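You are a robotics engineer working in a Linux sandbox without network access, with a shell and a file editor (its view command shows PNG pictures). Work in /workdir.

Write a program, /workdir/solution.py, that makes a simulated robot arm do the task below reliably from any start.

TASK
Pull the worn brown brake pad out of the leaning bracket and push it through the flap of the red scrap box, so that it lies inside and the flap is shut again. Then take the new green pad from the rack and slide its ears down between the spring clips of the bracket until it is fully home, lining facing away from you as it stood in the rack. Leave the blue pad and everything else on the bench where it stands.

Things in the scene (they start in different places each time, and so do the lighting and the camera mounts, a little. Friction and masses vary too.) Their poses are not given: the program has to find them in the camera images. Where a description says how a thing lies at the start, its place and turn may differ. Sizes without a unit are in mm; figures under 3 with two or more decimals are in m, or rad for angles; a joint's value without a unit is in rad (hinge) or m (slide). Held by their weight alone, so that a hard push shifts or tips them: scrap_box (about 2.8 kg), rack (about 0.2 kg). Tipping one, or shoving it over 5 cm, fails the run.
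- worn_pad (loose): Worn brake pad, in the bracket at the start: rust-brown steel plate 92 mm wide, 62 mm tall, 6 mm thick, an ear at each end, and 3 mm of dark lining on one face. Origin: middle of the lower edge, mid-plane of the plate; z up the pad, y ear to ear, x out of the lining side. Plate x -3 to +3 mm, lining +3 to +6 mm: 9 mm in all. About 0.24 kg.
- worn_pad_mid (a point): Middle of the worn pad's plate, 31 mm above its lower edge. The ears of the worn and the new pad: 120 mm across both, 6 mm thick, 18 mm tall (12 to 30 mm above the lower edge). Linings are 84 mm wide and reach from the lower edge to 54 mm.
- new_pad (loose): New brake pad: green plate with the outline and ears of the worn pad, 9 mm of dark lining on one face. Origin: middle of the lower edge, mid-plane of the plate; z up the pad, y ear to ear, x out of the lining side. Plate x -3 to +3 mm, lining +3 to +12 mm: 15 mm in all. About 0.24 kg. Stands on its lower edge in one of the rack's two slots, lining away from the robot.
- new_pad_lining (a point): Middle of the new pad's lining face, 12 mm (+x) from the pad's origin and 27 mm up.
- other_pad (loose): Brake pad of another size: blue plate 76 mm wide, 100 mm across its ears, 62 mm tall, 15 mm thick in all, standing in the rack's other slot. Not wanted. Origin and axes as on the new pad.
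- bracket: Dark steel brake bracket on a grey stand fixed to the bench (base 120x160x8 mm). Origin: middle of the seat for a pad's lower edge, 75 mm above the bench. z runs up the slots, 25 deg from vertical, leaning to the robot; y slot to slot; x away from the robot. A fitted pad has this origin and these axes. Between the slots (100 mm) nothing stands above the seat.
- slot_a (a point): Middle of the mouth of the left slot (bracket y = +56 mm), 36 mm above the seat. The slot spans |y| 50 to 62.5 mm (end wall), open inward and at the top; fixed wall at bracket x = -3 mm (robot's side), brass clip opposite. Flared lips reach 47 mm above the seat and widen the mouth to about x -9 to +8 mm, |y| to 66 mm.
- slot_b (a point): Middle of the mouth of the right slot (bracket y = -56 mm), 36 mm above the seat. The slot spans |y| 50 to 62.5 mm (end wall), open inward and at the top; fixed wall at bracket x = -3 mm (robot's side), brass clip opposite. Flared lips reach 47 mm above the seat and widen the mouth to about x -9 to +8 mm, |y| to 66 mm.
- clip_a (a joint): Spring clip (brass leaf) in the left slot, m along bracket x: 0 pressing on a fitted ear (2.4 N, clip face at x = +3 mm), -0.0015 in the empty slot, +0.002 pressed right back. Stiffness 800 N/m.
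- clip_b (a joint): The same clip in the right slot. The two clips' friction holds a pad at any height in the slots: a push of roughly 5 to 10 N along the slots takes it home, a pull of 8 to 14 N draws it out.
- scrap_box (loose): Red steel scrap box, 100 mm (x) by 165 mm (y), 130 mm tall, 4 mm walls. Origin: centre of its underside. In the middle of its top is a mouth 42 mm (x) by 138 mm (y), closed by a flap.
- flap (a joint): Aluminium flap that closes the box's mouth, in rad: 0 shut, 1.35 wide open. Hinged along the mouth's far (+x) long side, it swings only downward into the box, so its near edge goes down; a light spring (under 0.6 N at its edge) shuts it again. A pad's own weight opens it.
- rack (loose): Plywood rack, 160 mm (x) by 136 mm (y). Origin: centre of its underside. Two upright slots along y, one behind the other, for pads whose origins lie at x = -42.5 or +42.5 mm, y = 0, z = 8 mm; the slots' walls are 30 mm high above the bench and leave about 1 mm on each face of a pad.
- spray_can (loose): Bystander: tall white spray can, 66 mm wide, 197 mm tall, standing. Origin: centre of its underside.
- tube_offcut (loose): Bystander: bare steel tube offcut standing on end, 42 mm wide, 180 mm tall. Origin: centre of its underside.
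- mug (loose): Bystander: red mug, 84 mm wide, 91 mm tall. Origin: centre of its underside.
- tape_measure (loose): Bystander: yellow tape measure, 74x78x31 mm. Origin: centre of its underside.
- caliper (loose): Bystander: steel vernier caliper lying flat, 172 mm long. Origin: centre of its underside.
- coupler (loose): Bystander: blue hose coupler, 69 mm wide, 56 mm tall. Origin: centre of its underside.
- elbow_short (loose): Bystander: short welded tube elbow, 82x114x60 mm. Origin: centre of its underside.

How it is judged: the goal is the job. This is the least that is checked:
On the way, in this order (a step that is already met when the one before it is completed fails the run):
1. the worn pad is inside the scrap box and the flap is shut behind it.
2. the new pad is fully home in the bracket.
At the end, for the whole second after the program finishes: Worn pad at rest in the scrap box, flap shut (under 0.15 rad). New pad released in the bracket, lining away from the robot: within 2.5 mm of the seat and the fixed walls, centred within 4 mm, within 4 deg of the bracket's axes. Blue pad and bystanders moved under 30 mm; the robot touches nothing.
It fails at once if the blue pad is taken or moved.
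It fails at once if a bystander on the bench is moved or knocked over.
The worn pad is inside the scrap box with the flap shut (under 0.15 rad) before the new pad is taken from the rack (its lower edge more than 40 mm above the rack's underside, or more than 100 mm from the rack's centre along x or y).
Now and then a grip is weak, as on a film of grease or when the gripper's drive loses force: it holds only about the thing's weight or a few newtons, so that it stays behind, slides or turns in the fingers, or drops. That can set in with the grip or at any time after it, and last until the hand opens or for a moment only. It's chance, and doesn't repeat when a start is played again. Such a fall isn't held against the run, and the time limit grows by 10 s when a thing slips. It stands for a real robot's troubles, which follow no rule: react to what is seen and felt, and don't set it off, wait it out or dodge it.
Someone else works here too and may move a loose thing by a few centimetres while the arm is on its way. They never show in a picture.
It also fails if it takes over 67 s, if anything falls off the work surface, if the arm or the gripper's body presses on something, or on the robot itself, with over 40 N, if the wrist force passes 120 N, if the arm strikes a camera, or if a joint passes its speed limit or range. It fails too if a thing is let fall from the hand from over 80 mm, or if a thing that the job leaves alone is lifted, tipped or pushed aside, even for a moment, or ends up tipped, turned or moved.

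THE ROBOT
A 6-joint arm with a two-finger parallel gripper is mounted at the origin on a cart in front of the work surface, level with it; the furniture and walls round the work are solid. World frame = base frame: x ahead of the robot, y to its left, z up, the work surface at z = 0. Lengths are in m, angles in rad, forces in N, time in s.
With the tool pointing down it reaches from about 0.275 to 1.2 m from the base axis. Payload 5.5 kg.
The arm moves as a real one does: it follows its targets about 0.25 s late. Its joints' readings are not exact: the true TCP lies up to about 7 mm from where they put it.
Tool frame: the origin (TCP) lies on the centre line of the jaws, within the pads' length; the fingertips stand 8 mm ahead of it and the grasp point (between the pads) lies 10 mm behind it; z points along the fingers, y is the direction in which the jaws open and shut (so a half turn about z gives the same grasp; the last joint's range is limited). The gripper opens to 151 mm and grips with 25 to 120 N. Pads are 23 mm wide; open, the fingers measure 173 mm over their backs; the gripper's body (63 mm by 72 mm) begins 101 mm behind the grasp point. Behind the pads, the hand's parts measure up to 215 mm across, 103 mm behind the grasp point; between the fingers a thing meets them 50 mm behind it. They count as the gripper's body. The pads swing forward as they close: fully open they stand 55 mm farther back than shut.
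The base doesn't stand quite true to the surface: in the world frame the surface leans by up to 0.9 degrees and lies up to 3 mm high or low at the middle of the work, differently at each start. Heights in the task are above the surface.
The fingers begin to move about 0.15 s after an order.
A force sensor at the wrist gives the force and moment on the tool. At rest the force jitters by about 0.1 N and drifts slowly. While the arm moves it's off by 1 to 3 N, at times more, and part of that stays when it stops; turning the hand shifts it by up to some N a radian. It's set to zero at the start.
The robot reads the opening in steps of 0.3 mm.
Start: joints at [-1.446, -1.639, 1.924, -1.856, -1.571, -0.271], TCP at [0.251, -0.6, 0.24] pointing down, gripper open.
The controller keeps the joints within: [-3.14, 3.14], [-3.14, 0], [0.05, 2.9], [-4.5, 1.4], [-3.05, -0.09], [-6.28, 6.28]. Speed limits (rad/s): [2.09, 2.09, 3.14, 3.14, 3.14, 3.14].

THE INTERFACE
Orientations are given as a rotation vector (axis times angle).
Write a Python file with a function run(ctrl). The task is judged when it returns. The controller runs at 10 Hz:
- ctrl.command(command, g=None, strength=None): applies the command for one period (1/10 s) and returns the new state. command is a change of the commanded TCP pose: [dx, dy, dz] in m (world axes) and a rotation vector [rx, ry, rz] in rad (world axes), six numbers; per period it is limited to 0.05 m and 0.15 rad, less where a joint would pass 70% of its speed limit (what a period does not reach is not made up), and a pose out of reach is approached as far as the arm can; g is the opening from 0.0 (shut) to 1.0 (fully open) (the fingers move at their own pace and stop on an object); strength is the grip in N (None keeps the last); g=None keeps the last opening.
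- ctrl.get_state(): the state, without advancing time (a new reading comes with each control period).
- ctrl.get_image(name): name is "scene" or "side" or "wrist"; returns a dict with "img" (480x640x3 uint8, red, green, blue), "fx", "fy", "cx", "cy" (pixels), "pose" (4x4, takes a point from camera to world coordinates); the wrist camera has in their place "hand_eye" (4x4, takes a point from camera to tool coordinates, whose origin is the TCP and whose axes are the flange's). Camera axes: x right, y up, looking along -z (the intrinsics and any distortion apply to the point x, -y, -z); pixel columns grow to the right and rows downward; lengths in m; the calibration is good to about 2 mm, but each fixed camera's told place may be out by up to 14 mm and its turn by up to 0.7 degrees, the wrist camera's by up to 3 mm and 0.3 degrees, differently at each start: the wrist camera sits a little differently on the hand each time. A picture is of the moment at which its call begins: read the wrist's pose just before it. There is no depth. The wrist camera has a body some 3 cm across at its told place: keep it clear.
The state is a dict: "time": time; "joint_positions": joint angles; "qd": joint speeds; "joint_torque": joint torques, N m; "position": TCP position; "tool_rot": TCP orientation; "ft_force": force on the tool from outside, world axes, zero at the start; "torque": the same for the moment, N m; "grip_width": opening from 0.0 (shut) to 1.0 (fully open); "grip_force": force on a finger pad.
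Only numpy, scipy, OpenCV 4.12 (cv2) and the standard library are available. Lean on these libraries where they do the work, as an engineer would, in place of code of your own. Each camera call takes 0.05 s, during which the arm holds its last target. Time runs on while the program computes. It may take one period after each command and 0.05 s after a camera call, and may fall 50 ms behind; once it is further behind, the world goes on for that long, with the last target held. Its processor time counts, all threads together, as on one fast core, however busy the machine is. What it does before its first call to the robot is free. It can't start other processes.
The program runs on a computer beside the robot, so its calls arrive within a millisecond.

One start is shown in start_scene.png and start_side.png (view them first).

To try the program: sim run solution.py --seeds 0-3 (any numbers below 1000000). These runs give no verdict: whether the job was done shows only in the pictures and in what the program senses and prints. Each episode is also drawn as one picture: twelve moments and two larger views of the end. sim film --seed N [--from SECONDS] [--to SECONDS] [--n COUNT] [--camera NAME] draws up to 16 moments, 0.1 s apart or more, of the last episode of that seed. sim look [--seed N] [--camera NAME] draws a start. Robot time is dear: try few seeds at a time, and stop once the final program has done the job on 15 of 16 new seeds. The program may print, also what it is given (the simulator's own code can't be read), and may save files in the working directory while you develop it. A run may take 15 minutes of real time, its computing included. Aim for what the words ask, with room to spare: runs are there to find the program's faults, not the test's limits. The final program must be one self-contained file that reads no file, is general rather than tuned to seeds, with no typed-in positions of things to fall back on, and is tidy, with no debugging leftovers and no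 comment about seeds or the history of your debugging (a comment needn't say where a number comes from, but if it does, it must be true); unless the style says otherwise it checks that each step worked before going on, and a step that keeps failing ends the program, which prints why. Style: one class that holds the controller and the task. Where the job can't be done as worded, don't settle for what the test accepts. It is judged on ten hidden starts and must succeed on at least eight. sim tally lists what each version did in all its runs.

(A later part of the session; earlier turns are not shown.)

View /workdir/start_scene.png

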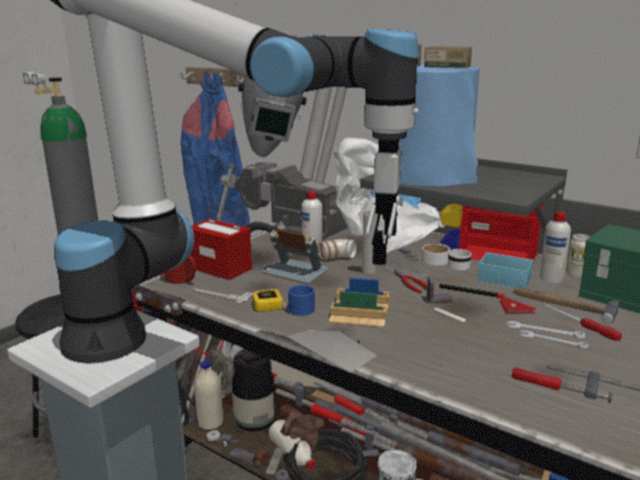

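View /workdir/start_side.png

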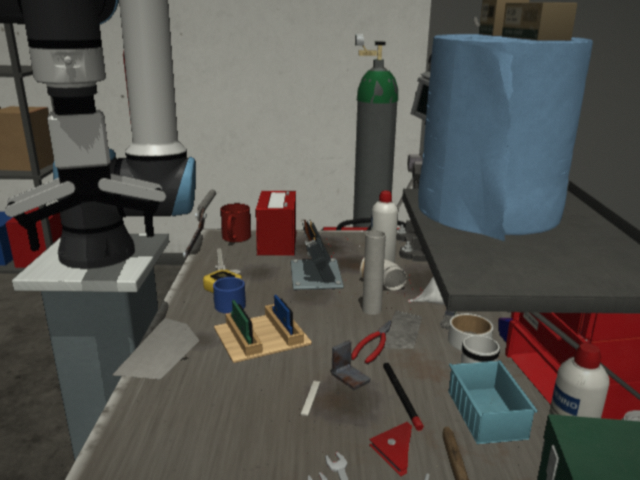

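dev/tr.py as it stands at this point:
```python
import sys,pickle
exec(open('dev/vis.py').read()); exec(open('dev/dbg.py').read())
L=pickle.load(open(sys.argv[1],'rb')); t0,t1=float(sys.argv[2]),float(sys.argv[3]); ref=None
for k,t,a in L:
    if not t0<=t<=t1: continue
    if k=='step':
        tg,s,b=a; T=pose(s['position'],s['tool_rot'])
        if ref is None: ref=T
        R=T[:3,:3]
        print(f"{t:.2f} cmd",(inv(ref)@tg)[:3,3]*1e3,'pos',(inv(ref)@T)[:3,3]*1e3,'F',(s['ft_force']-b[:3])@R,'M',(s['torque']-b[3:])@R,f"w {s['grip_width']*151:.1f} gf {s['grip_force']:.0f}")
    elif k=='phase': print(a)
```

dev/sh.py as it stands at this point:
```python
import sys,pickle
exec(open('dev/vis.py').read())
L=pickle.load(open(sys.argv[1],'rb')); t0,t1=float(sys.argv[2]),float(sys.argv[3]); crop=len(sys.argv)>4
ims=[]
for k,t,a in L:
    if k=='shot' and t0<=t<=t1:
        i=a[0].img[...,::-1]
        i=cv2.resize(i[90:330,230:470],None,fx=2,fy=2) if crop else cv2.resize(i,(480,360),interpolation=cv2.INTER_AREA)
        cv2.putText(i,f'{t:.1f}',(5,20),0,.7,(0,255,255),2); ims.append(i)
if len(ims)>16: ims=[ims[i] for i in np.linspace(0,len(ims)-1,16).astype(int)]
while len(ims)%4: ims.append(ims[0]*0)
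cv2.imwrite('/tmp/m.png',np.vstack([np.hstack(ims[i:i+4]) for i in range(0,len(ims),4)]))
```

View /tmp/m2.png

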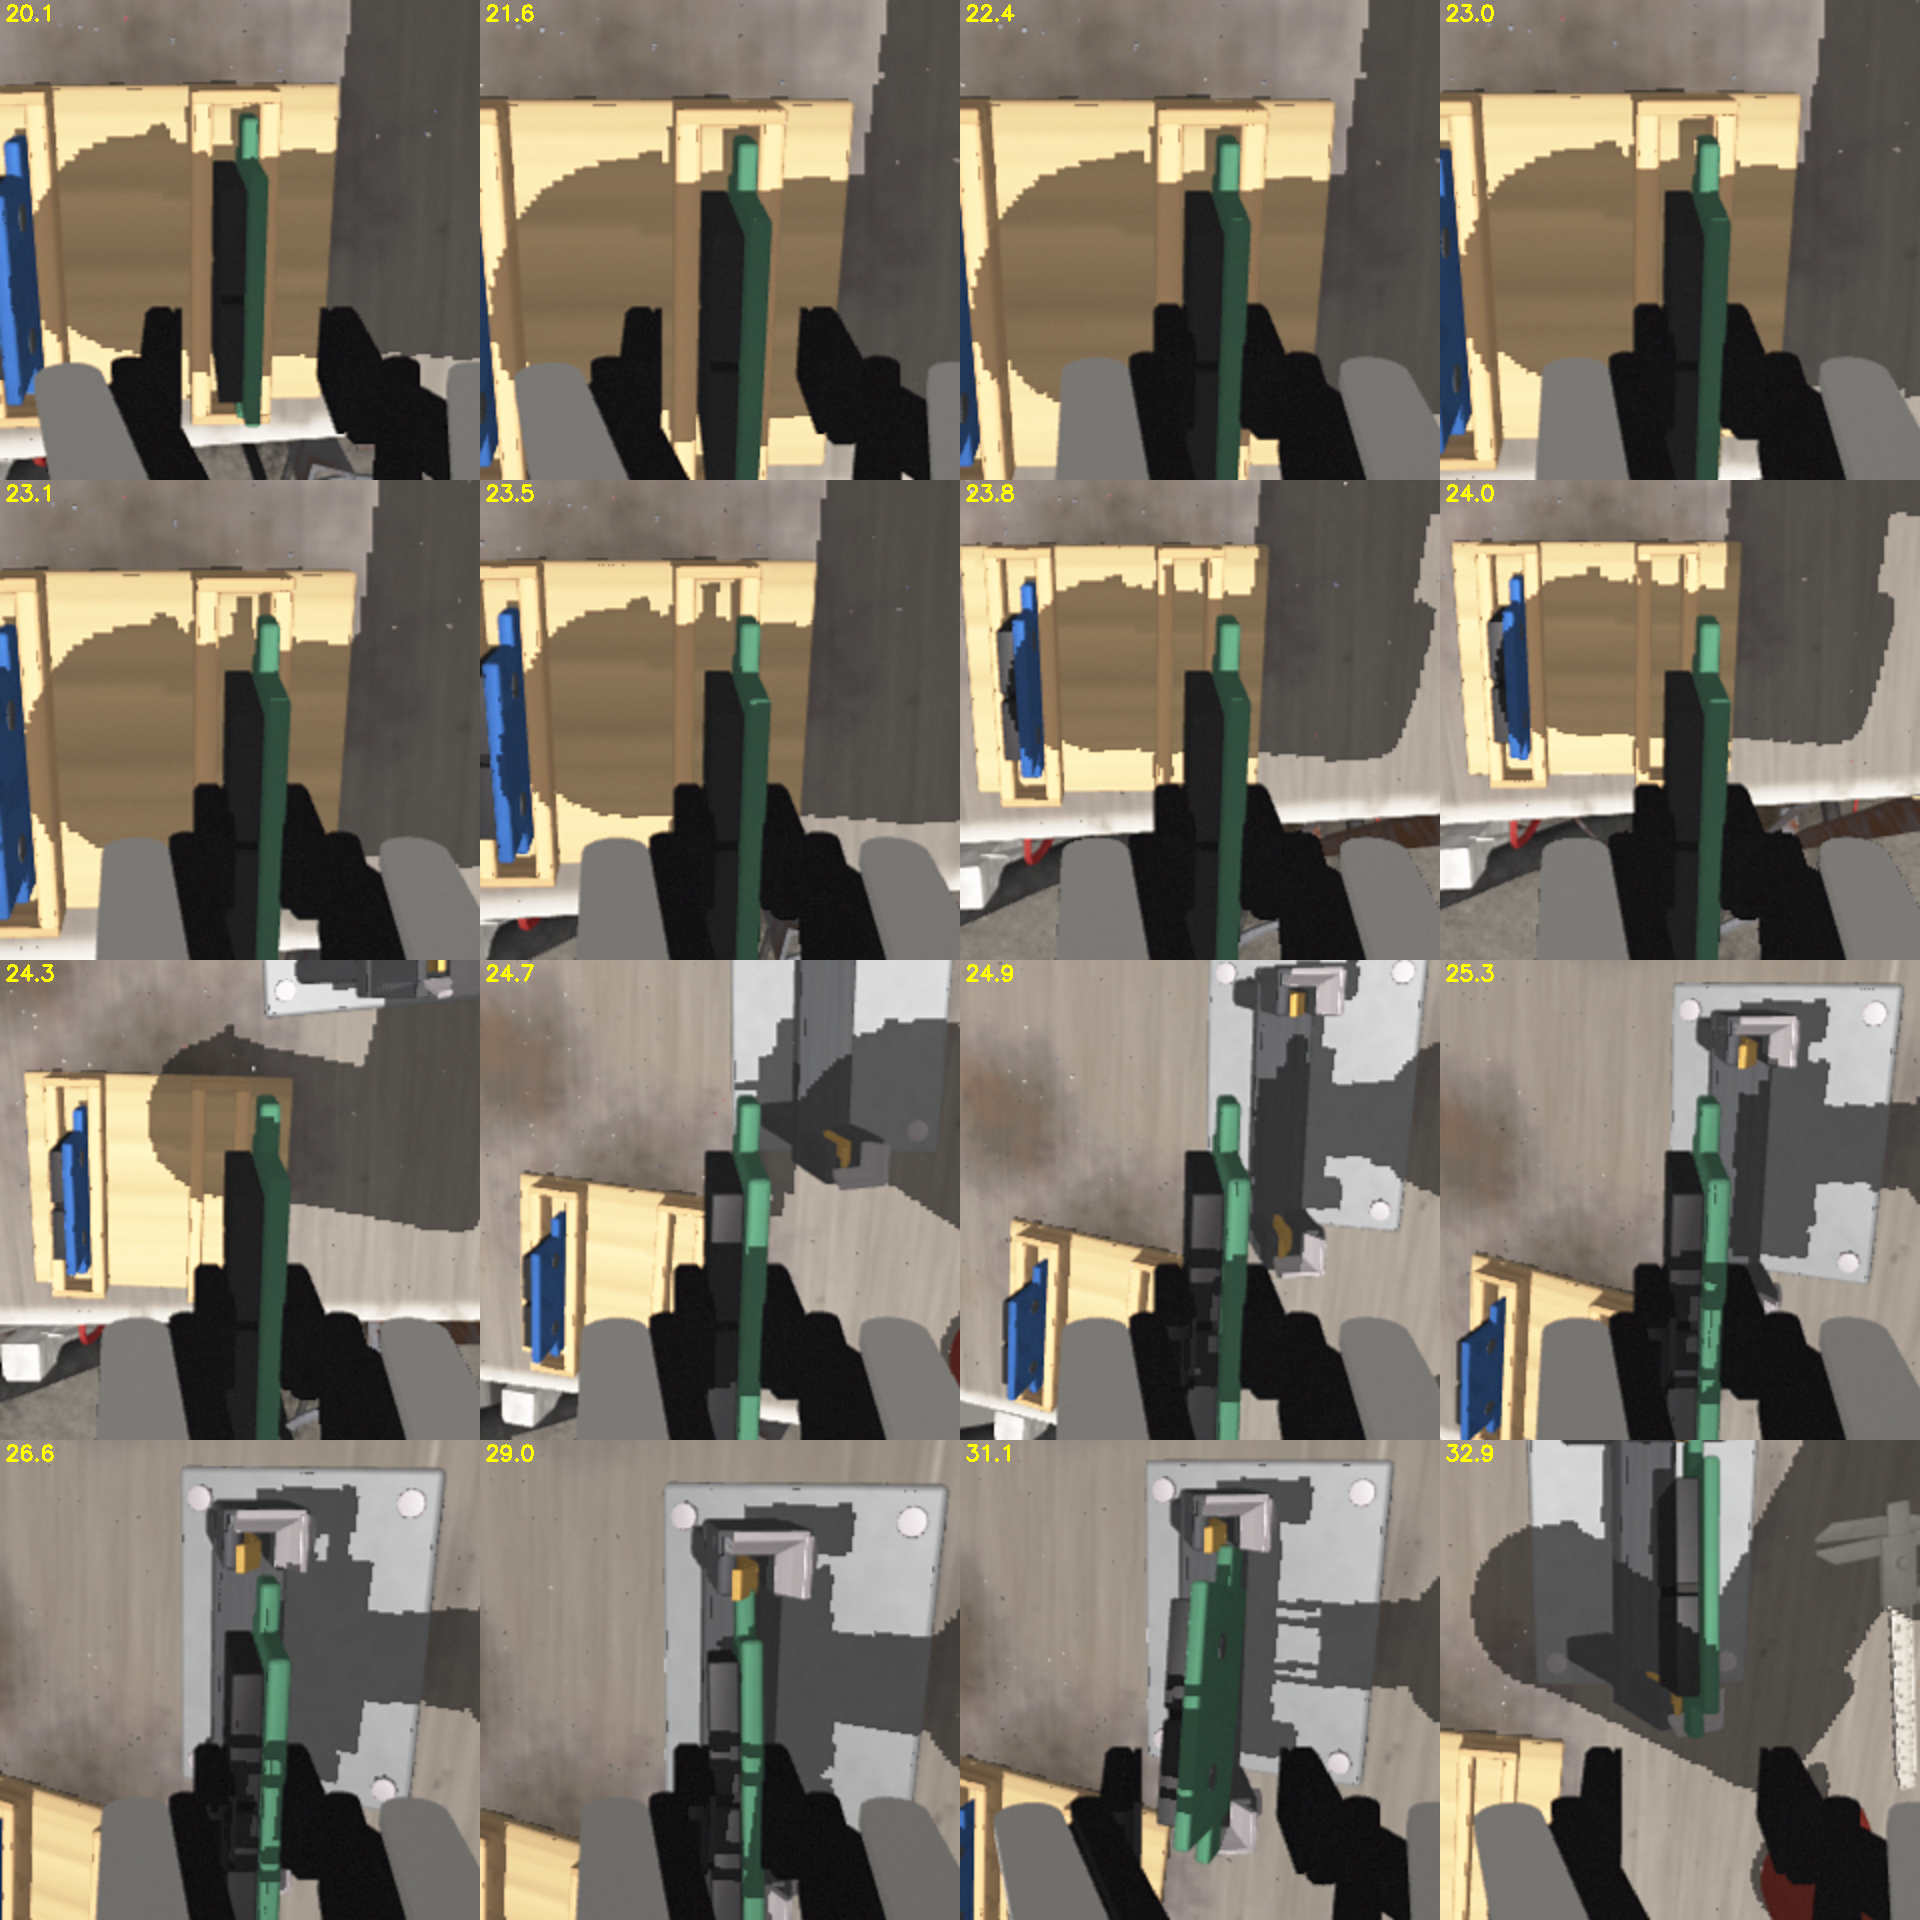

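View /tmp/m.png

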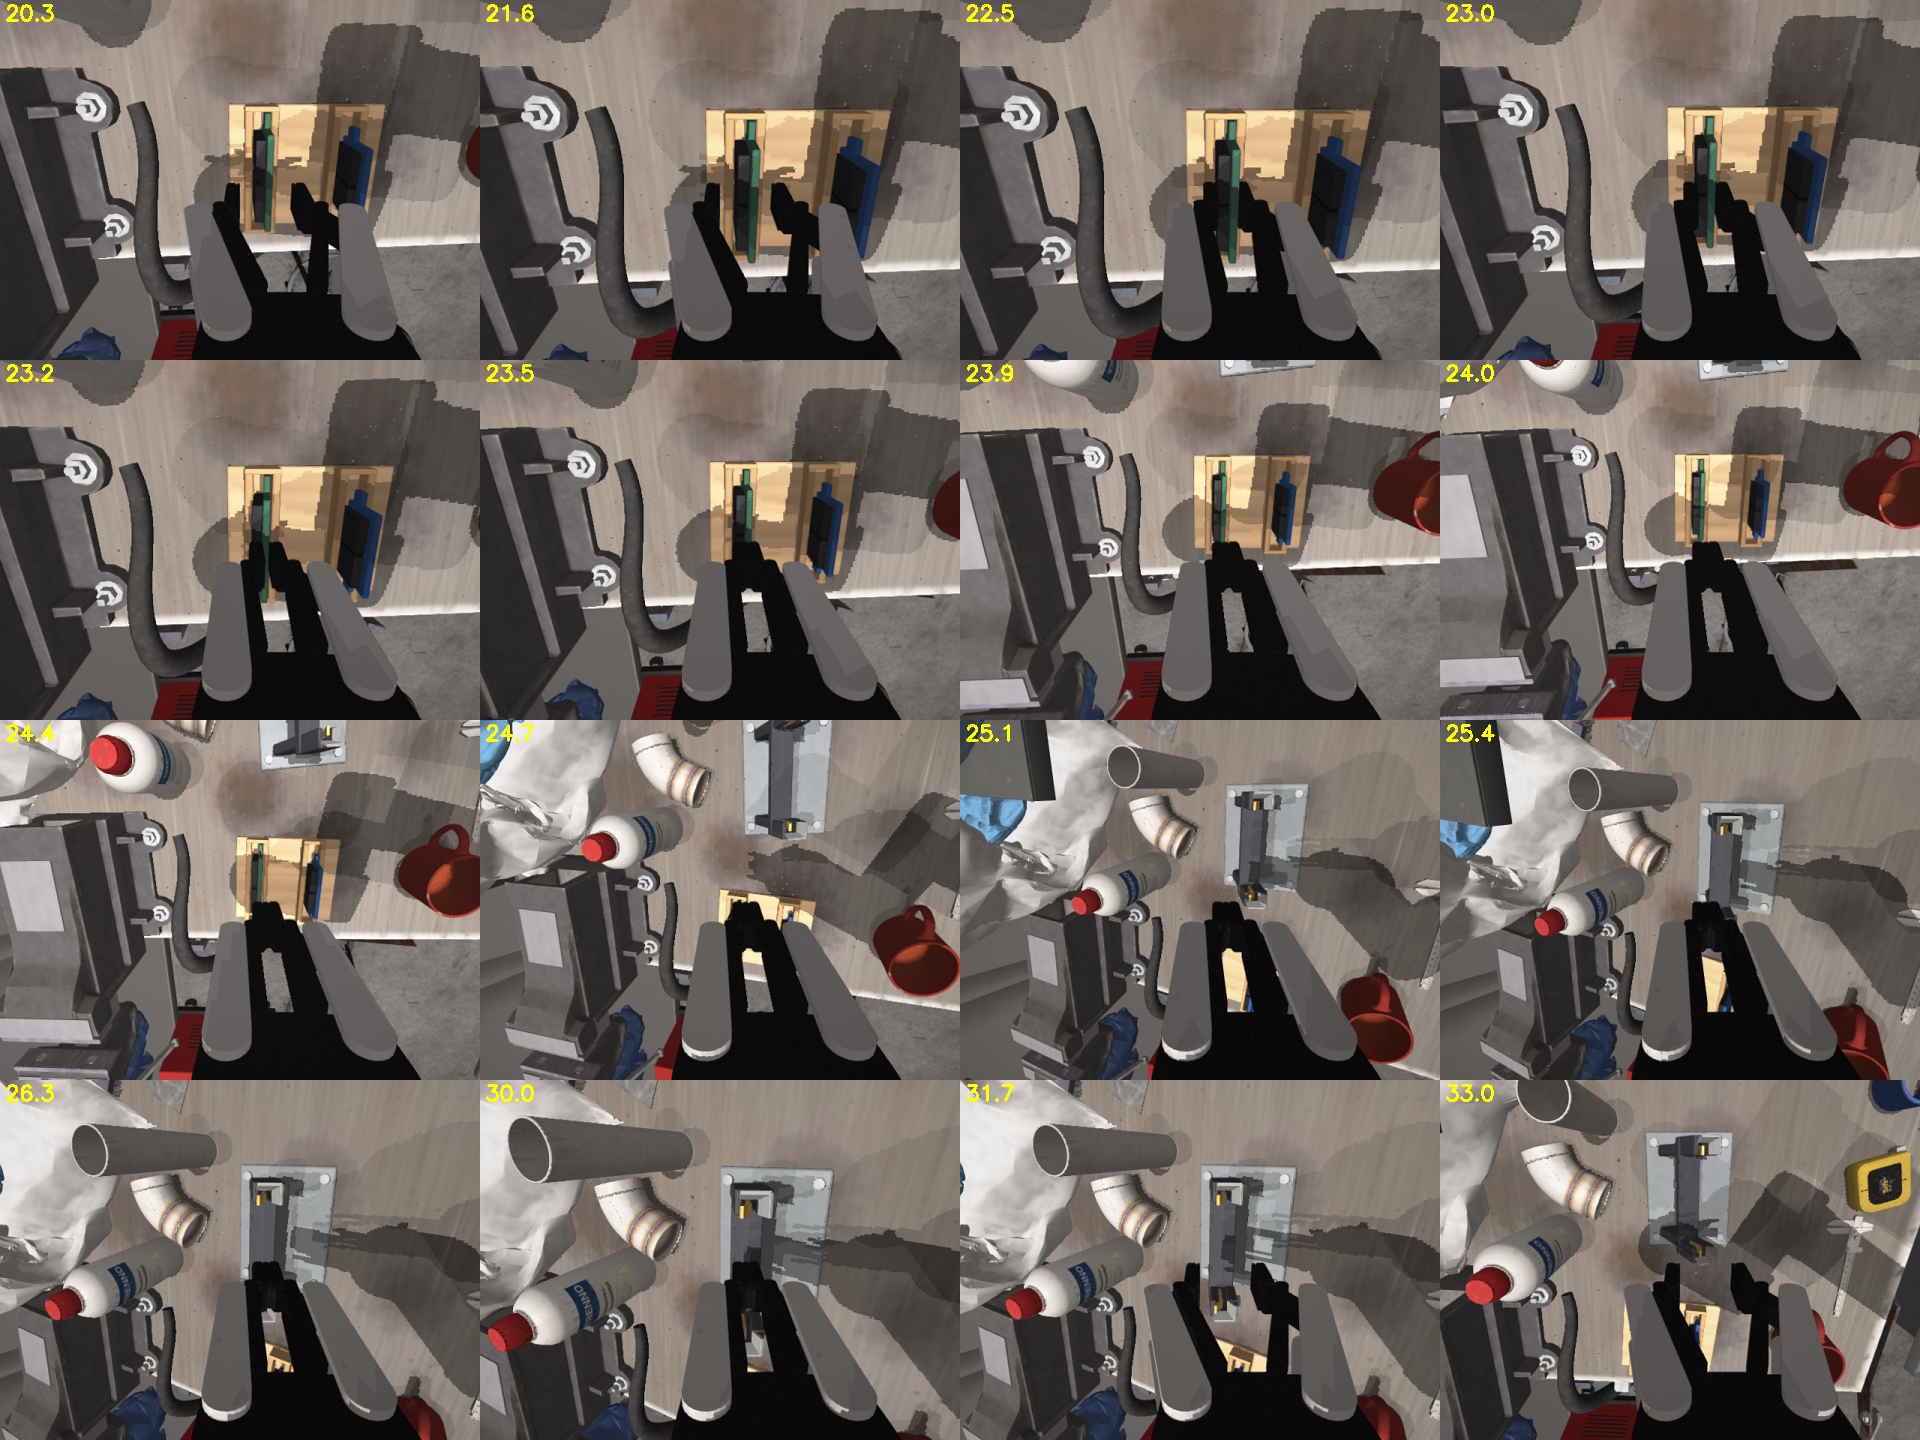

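```bash
cd /workdir; cat > dev/fits.py <<'E'
import sys,pickle
exec(open('dev/vis.py').read()); exec(open('dev/dbg.py').read())
ims=[]
for f in sys.argv[1:]:
  L=pickle.load(open(f,'rb'))
  for k,t,a in L:
    if k=='fit' and a[0]!='red' and len(a[3])==2:
        col,w,sh,shots,M=a
        print(f,t,col,show(w),sh)
        for s in shots:
            p,sc=fit(M,w,[s],np.array([.03,.03,.006,.01,.01,.3])); print('    ',show(p),sc)
            ims.append(draw(M,w,s,3,80)[:,80:400])
while len(ims)%6: ims.append(ims[0]*0)
cv2.imwrite('/tmp/m.png',np.vstack([np.hstack(ims[i:i+6]) for i in range(0,len(ims),6)]))
E
python3 dev/fits.py data/r_1799218384.194.pkl data/r_1799218432.443.pkl data/r_1799218486.278.pkl data/r_1799218492.404.pkl
```

View /tmp/m.png

```text
data/r_1799218384.194.pkl 4.5583 brown [639.25  83.24  77.31] ypr [ -0.13 -24.98   0.03] 0.9905660377358491
     [639.26  83.21  77.71] ypr [ -0.12 -24.94   0.06] 0.9905660377358491
     [642.05  85.42  74.78] ypr [  0.21 -24.83   0.02] 1.0
data/r_1799218384.194.pkl 5.9083 brown [639.57  82.81  81.1 ] ypr [  0.57 -24.79  -0.21] 0.9739583333333334
     [639.17  83.06  78.27] ypr [  0.09 -24.78  -0.15] 0.9905660377358491
     [640.82  83.52  77.89] ypr [  0.65 -24.67  -0.22] 0.9767441860465116
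data/r_1799218384.194.pkl 18.0583 green [ 668.99 -167.21    9.84] ypr [-4.49 -0.1  -0.06] 0.9454545454545454
     [ 668.95 -167.27   10.45] ypr [-4.51 -0.15 -0.11] 0.9454545454545454
     [ 668.11 -165.13    6.95] ypr [-4.59  0.05 -0.06] 0.989247311827957
data/r_1799218384.194.pkl 19.3083 green [ 668.61 -167.23   11.27] ypr [-4.37 -0.01 -0.16] 0.9727891156462585
     [ 668.77 -167.37   11.22] ypr [-4.5  -0.08 -0.22] 0.9454545454545454
     [ 668.08 -165.5     7.76] ypr [-4.53  0.14 -0.17] 0.9891304347826086
data/r_1799218384.194.pkl 31.9583 green [638.23  82.15  83.13] ypr [  1.37 -24.61  -0.02] 0.9239130434782609
     [639.22  83.03  80.51] ypr [  0.56 -24.49  -0.02] 0.9651162790697675
     [638.07  82.7   81.83] ypr [  1.66 -24.61   0.1 ] 0.9795918367346939
data/r_1799218432.443.pkl 5.5667 brown [ 464.38 -435.88   82.84] ypr [ -4.4  -24.97  -0.01] 1.0
     [ 464.37 -435.93   83.07] ypr [ -4.36 -24.94  -0.06] 1.0
     [ 464.14 -434.76   80.64] ypr [ -4.23 -24.79  -0.03] 0.9883720930232558
data/r_1799218432.443.pkl 6.9167 brown [ 464.13 -435.68   81.57] ypr [ -4.32 -24.86  -0.08] 0.9947916666666666
     [ 464.27 -435.92   82.98] ypr [ -4.34 -24.83  -0.1 ] 1.0
     [ 464.52 -434.01   79.23] ypr [ -4.33 -24.71  -0.09] 0.9883720930232558
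data/r_1799218432.443.pkl 19.7667 green [ 545.36 -196.51    9.73] ypr [ 2.9  -0.01  0.  ] 0.9130434782608695
     [ 545.31 -196.53   10.33] ypr [ 2.87 -0.01  0.  ] 0.9347826086956522
     [ 543.66 -193.77   10.58] ypr [2.79 0.16 0.03] 0.946236559139785
data/r_1799218432.443.pkl 21.0167 green [ 544.64 -196.23   14.8 ] ypr [3.15 0.01 0.03] 0.9142857142857143
     [ 544.53 -196.71   15.71] ypr [2.98 0.03 0.04] 0.9347826086956522
     [ 544.19 -195.16   13.24] ypr [3.01 0.12 0.01] 0.967741935483871
data/r_1799218432.443.pkl 33.0667 green [ 463.7  -436.36   82.18] ypr [ -4.39 -24.77  -0.15] 0.9945054945054945
     [ 463.93 -435.26   80.63] ypr [ -4.34 -24.68  -0.14] 0.9882352941176471
     [ 463.87 -436.63   83.95] ypr [ -4.45 -24.74  -0.13] 1.0
data/r_1799218486.278.pkl 4.925 brown [ 600.91 -161.65   79.95] ypr [  3.71 -25.03   0.2 ] 1.0
     [ 600.99 -161.61   80.36] ypr [  3.69 -25.07   0.34] 1.0
     [ 601.18 -161.37   79.16] ypr [  3.84 -25.04   0.23] 0.9885057471264368
data/r_1799218486.278.pkl 6.175 brown [ 600.97 -161.59   80.02] ypr [  3.76 -25.09   0.31] 0.9948453608247423
     [ 601.03 -161.57   80.3 ] ypr [  3.64 -25.12   0.43] 1.0
     [ 601.21 -161.4    79.22] ypr [  3.85 -25.08   0.33] 0.9885057471264368
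data/r_1799218486.278.pkl 19.025 green [661.44  83.09   7.95] ypr [-2.44 -0.13 -0.04] 0.9090909090909091
     [661.46  83.07   8.14] ypr [-2.39 -0.19 -0.07] 0.9090909090909091
     [660.01  86.07  11.42] ypr [-2.53 -0.11  0.01] 0.978494623655914
data/r_1799218486.278.pkl 20.275 green [660.62  83.66  15.53] ypr [-2.34 -0.28  0.02] 0.972972972972973
     [660.44  83.25  16.82] ypr [-2.51 -0.37  0.02] 0.9636363636363636
     [660.47  84.67  14.66] ypr [-2.48 -0.26  0.05] 0.989247311827957
data/r_1799218486.278.pkl 33.025 green [ 600.97 -161.59   80.02] ypr [  3.76 -25.09   0.31] 0.0
     [ 600.97 -161.59   80.02] ypr [  3.76 -25.09   0.31] 0.0
     [ 600.97 -161.59   80.02] ypr [  3.76 -25.09   0.31] 0.0
data/r_1799218492.404.pkl 5.425 brown [ 479.27 -379.83   79.47] ypr [  9.31 -24.95  -0.18] 0.9716981132075472
     [ 479.27 -379.9    79.75] ypr [  9.39 -24.89  -0.29] 0.9716981132075472
     [ 479.55 -377.83   77.08] ypr [  9.3  -24.89  -0.19] 0.7906976744186046
data/r_1799218492.404.pkl 6.775 brown [ 479.19 -379.87   79.59] ypr [  9.47 -24.84  -0.33] 0.9270833333333334
     [ 479.21 -379.98   79.88] ypr [  9.47 -24.79  -0.42] 0.9716981132075472
     [ 479.48 -377.8    76.91] ypr [  9.37 -24.78  -0.34] 0.8023255813953488
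```

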